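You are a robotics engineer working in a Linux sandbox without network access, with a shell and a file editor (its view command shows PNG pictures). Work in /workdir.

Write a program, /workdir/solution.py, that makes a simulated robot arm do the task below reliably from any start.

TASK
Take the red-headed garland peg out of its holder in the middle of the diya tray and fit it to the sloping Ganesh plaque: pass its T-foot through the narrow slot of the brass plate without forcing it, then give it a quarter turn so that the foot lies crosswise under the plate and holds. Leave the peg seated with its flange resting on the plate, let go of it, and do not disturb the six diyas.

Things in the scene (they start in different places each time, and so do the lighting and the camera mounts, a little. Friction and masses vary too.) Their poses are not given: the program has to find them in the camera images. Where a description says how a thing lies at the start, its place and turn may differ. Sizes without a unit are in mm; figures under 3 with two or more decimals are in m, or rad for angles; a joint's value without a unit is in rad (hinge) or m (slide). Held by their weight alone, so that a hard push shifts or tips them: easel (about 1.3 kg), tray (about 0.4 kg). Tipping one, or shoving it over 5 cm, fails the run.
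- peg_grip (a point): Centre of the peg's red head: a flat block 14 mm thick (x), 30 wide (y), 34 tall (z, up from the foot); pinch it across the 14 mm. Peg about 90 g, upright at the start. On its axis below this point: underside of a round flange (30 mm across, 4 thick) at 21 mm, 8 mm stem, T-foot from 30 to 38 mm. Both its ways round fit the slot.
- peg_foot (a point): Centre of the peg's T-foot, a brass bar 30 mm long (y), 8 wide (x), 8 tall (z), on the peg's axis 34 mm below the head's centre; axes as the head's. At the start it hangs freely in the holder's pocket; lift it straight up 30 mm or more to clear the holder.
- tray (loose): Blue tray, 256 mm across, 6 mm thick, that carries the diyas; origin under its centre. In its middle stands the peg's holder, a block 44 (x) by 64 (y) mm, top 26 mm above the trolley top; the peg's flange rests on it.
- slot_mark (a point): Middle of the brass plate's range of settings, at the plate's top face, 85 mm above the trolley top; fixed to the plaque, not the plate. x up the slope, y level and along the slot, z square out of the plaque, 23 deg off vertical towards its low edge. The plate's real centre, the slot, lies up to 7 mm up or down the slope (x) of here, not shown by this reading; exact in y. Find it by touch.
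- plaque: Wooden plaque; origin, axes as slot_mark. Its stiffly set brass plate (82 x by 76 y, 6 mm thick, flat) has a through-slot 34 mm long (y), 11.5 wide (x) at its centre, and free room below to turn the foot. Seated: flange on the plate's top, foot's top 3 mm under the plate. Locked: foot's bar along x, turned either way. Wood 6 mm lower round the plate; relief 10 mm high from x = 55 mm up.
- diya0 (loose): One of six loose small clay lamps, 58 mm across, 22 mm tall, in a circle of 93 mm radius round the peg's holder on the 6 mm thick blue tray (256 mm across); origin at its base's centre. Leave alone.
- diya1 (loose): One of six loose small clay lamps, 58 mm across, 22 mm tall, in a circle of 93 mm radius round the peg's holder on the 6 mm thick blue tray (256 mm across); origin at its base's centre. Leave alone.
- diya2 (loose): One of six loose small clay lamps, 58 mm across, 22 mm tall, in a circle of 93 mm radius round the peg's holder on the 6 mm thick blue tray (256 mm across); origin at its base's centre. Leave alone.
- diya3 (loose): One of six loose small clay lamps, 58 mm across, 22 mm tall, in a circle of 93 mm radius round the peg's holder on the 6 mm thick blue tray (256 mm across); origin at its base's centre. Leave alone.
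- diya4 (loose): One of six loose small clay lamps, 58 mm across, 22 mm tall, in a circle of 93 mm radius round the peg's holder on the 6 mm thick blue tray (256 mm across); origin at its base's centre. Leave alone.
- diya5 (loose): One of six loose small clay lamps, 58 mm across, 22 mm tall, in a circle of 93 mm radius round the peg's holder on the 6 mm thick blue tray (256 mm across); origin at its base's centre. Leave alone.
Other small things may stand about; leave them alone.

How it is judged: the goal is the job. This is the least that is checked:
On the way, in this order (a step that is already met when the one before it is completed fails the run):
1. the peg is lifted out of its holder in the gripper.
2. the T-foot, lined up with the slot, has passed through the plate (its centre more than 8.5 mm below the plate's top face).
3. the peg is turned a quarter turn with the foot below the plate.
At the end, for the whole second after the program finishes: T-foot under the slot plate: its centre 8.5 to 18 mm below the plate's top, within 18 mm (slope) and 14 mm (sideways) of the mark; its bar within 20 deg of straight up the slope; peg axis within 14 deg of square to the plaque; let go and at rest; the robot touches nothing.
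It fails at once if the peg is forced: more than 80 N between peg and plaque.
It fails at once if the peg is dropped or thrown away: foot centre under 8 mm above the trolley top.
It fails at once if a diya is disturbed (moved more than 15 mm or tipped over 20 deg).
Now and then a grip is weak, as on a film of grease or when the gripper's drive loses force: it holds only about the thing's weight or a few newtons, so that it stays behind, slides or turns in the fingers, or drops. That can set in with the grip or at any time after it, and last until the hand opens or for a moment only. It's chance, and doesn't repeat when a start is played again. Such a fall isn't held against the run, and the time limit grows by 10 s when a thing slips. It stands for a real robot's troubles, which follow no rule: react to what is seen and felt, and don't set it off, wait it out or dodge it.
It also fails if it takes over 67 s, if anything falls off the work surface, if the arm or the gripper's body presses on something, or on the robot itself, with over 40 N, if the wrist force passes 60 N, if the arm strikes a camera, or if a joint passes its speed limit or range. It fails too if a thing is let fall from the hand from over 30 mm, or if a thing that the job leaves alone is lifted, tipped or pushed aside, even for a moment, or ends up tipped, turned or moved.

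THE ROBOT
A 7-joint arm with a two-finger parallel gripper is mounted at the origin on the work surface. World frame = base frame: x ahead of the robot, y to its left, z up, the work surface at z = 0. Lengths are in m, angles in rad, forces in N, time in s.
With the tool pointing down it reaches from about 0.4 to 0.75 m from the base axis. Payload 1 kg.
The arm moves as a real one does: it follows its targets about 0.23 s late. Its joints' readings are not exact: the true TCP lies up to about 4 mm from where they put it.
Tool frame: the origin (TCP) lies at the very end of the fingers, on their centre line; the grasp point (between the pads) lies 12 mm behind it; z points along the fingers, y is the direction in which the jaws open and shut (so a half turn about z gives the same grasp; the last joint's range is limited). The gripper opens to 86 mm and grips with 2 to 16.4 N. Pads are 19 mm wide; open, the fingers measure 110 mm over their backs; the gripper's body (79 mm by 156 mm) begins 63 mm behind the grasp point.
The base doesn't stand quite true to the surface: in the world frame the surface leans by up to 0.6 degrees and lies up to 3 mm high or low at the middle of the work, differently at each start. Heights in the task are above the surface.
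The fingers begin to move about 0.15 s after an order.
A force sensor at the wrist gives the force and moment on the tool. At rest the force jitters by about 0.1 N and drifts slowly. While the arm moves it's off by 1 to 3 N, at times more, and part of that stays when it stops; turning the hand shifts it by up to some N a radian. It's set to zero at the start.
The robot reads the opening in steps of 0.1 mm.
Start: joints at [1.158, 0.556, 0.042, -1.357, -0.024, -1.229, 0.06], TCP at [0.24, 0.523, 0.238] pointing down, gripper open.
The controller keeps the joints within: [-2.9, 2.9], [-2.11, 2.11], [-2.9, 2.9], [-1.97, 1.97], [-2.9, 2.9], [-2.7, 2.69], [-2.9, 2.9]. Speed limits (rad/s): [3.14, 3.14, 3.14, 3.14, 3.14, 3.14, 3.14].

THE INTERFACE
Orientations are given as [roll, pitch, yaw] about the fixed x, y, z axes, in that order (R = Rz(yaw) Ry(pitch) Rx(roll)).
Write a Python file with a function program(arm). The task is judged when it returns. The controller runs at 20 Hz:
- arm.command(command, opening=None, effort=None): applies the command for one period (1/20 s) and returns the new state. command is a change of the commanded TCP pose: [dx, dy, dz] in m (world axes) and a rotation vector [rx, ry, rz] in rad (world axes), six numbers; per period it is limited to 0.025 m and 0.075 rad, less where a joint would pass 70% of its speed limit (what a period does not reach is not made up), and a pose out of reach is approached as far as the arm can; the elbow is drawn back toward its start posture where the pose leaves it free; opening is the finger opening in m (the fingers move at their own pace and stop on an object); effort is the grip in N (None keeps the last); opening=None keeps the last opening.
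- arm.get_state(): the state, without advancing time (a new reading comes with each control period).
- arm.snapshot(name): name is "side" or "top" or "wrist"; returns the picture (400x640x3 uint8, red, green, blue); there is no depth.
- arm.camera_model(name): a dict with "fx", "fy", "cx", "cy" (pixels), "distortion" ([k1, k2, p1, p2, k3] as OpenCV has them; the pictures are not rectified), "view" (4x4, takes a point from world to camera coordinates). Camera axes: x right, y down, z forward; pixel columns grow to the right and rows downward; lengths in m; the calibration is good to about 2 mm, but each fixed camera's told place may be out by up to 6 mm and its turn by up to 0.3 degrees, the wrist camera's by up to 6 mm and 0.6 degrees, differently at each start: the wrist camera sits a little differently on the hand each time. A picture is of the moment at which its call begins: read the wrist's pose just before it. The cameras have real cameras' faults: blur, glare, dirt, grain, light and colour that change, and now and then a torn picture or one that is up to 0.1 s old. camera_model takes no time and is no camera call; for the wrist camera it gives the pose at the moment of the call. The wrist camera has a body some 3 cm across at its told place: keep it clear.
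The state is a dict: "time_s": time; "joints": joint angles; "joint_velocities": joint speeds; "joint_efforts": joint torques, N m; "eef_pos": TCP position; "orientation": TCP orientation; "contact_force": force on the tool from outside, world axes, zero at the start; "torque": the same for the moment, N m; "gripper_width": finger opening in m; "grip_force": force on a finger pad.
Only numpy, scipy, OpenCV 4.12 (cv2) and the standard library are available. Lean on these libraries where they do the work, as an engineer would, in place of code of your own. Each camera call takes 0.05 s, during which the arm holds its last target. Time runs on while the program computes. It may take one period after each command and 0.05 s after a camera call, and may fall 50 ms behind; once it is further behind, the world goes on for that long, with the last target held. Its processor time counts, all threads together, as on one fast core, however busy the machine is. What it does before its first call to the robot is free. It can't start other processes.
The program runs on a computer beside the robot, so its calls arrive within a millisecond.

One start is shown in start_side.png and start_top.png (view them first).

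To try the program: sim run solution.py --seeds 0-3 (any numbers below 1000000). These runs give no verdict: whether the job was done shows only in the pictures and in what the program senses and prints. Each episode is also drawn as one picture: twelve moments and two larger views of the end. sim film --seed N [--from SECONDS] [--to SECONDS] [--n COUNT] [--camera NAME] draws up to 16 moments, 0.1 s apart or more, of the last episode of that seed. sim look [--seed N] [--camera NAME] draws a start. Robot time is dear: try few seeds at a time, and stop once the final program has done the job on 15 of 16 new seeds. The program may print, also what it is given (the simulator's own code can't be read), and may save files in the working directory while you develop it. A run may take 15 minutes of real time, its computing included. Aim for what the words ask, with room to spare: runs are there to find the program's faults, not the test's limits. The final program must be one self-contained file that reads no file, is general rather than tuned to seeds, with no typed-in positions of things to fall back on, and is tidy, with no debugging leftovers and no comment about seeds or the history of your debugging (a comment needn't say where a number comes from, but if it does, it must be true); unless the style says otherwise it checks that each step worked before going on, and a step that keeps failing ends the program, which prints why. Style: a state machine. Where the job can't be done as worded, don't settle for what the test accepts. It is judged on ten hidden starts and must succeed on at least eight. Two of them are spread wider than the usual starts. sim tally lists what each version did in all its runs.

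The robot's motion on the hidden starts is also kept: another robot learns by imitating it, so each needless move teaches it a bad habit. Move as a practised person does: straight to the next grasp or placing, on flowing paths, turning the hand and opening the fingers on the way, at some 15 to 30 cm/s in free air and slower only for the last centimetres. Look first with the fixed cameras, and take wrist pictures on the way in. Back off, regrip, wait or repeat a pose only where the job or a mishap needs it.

View /workdir/start_side.png

View /workdir/start_top.png

```bash
cd /workdir; ls -la; sim --help; sim run --help; sim look --help; sim film --help; nproc; python3 -c "import cv2, scipy; print(cv2.__version__, scipy.__version__)"
```

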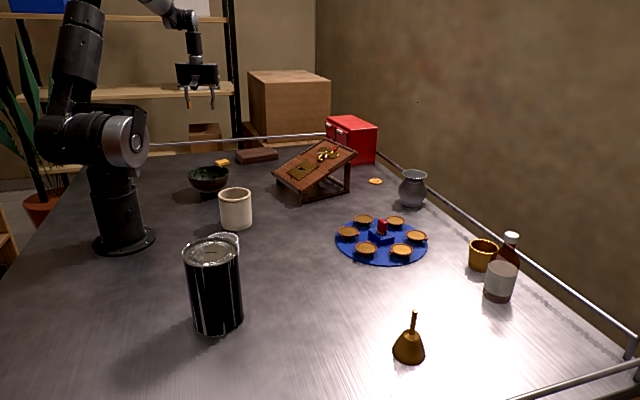

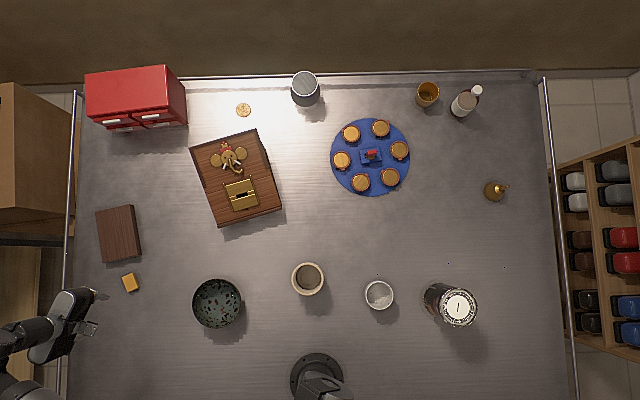

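```text
total 708
drwxr-xr-x  3 agent agent   4096 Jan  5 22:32 .
drwxr-xr-x 23 root  root    4096 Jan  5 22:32 ..
drwxr-xr-x  2 agent agent   4096 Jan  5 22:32 pics
-rw-r--r--  1 agent agent 312566 Jan  1  1970 start_side.png
-rw-r--r--  1 agent agent 396921 Jan  1  1970 start_top.png
usage: sim [-h] {run,look,film,tally} ...

positional arguments:
  {run,look,film,tally}

options:
  -h, --help            show this help message and exit
usage: sim run [-h] [--seeds SEEDS] [--film] program

positional arguments:
  program

options:
  -h, --help     show this help message and exit
  --seeds SEEDS
  --film
usage: sim look [-h] [--seed SEED] [--camera CAMERA]

options:
  -h, --help       show this help message and exit
  --seed SEED
  --camera CAMERA
usage: sim film [-h] [--seed SEED] [--from START] [--to STOP] [--n N]
                [--camera CAMERA]

options:
  -h, --help       show this help message and exit
  --seed SEED
  --from START
  --to STOP
  --n N
  --camera CAMERA
4
4.12.0 1.16.1
```

```bash
cd /workdir; for s in 1 2 3 4 5 6; do sim look --seed $s --camera top; done; sim look --seed 1 --camera wrist; sim look --seed 1; ls pics; sim tally
```

```text
picture: /workdir/pics/look_1.png
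picture: /workdir/pics/look_2.png
picture: /workdir/pics/look_3.png
picture: /workdir/pics/look_4.png
picture: /workdir/pics/look_5.png
picture: /workdir/pics/look_6.png
picture: /workdir/pics/look_7.png
picture: /workdir/pics/look_8.png
look_1.png
look_2.png
look_3.png
look_4.png
look_5.png
look_6.png
look_7.png
look_8.png
no runs yet
```

```bash
cd /workdir; python3 -c "
import cv2,numpy as np
I=[cv2.imread(f'pics/look_{i}.png') for i in range(1,9)]
print([i.shape for i in I])
I=[cv2.resize(i,(640,400)) for i in I]
cv2.imwrite('m.png',np.vstack([np.hstack(I[i:i+2]) for i in range(0,8,2)]))"
```

View /workdir/m.png

```text
[(400, 640, 3), (400, 640, 3), (400, 640, 3), (400, 640, 3), (400, 640, 3), (400, 640, 3), (400, 640, 3), (400, 640, 3)]
```

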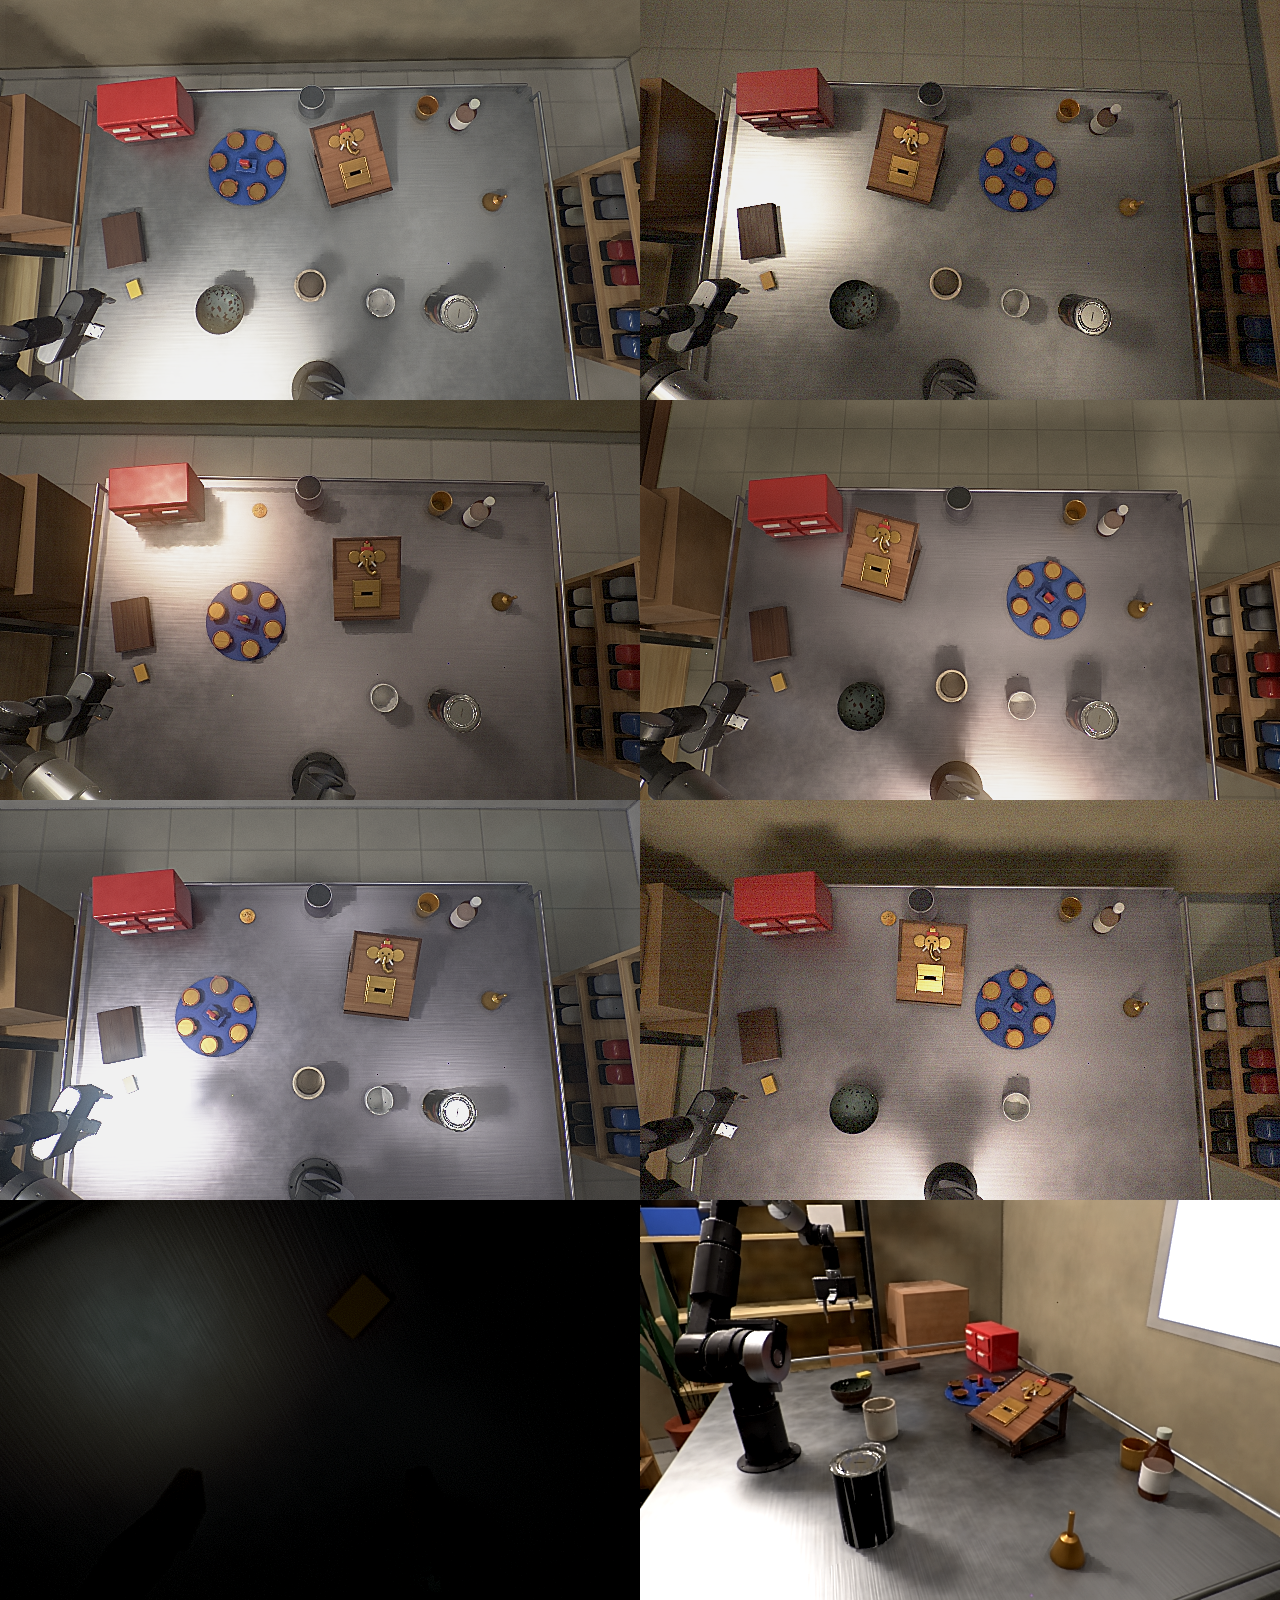

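```bash
cd /workdir; mkdir -p data; cat > probe0.py <<'E'
import numpy as np, pickle, time, os
def program(arm):
    d={'state':arm.get_state()}
    np.set_printoptions(precision=4,suppress=True)
    print(d['state'])
    for n in ['top','side','wrist']:
        m=arm.camera_model(n); print(n,m, np.linalg.inv(m['view']))
        d[n]=(m,[arm.snapshot(n) for _ in range(3)])
    k=len([f for f in os.listdir('data') if f.startswith('p0_')])
    pickle.dump(d,open(f'data/p0_{k}.pkl','wb'))
E
sim run probe0.py --seeds 1; ls data
```

```text
seed 1: ran (1.75 s)
  peaks (forces smoothed over 0.04 s; joint_speed as a share of its limit): {'wrist_N': 0.11, 'joint_speed': 0.0}
  printed:
    {'time_s': 0.0, 'joints': array([ 1.1578,  0.5559,  0.0436, -1.3572, -0.0215, -1.2294,  0.0603]), 'joint_velocities': array([-0.0076, -0.0007, -0.0019,  0.0027, -0.0022,  0.0005,  0.0012]), 'joint_efforts': array([ -0.2671, -40.0088,  -1.7392,  12.6397,  -0.6302,   0.0135,
             0.0142]), 'eef_pos': array([0.2383, 0.5232, 0.2382]), 'orientation': array([-3.1389,  0.0005,  1.1417]), 'contact_force': array([0., 0., 0.]), 'torque': array([ 0.0039, -0.009 ,  0.0027]), 'grip_force': 0.0, 'gripper_width': 0.085522}
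    top {'fx': 386.4222222222222, 'fy': 386.5611111111111, 'cx': 321.1, 'cy': 199.57777777777778, 'distortion': array([ 0.0087, -0.0566, -0.0003,  0.0001,  0.0376]), 'view': array([[-0.0199, -0.9998, -0.0037, -0.0007],
           [-0.9845,  0.0202, -0.1742,  0.555 ],
           [ 0.1742,  0.0002, -0.9847,  1.1462],
           [ 0.    ,  0.    ,  0.    ,  1.    ]])} [[-0.0199 -0.9845  0.1742  0.3467]
     [-0.9998  0.0202  0.0002 -0.0121]
     [-0.0037 -0.1742 -0.9847  1.2253]
     [ 0.      0.      0.      1.    ]]
    side {'fx': 390.29, 'fy': 389.74, 'cx': 325.39, 'cy': 200.27, 'distortion': array([-0.0514,  0.0587, -0.0005,  0.0008, -0.0193]), 'view': array([[ 0.9455, -0.3239, -0.0331, -0.5255],
           [-0.1586, -0.3695, -0.9156,  0.1514],
           [ 0.2843,  0.871 , -0.4007,  1.0313],
           [ 0.    ,  0.    ,  0.    ,  1.    ]])} [[ 0.9455 -0.1586  0.2843  0.2276]
     [-0.3239 -0.3695  0.871  -1.0125]
     [-0.0331 -0.9156 -0.4007  0.5345]
     [ 0.      0.      0.      1.    ]]
    wrist {'fx': 391.36, 'fy': 390.91, 'cx': 322.73, 'cy': 199.64, 'distortion': array([-0.0546,  0.0603,  0.0001,  0.0009, -0.0196]), 'view': array([[ 0.9095, -0.4157, -0.0023, -0.0031],
           [-0.3935, -0.8627,  0.3177,  0.5055],
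           [-0.1341, -0.288 , -0.9482,  0.5732],
           [ 0.    ,  0.    ,  0.    ,  1.    ]])} [[ 0.9095 -0.3935 -0.1341  0.2787]
     [-0.4157 -0.8627 -0.288   0.5999]
     [-0.0023  0.3177 -0.9482  0.3829]
     [ 0.      0.      0.      1.    ]]
1 run
p0_0.pkl
```

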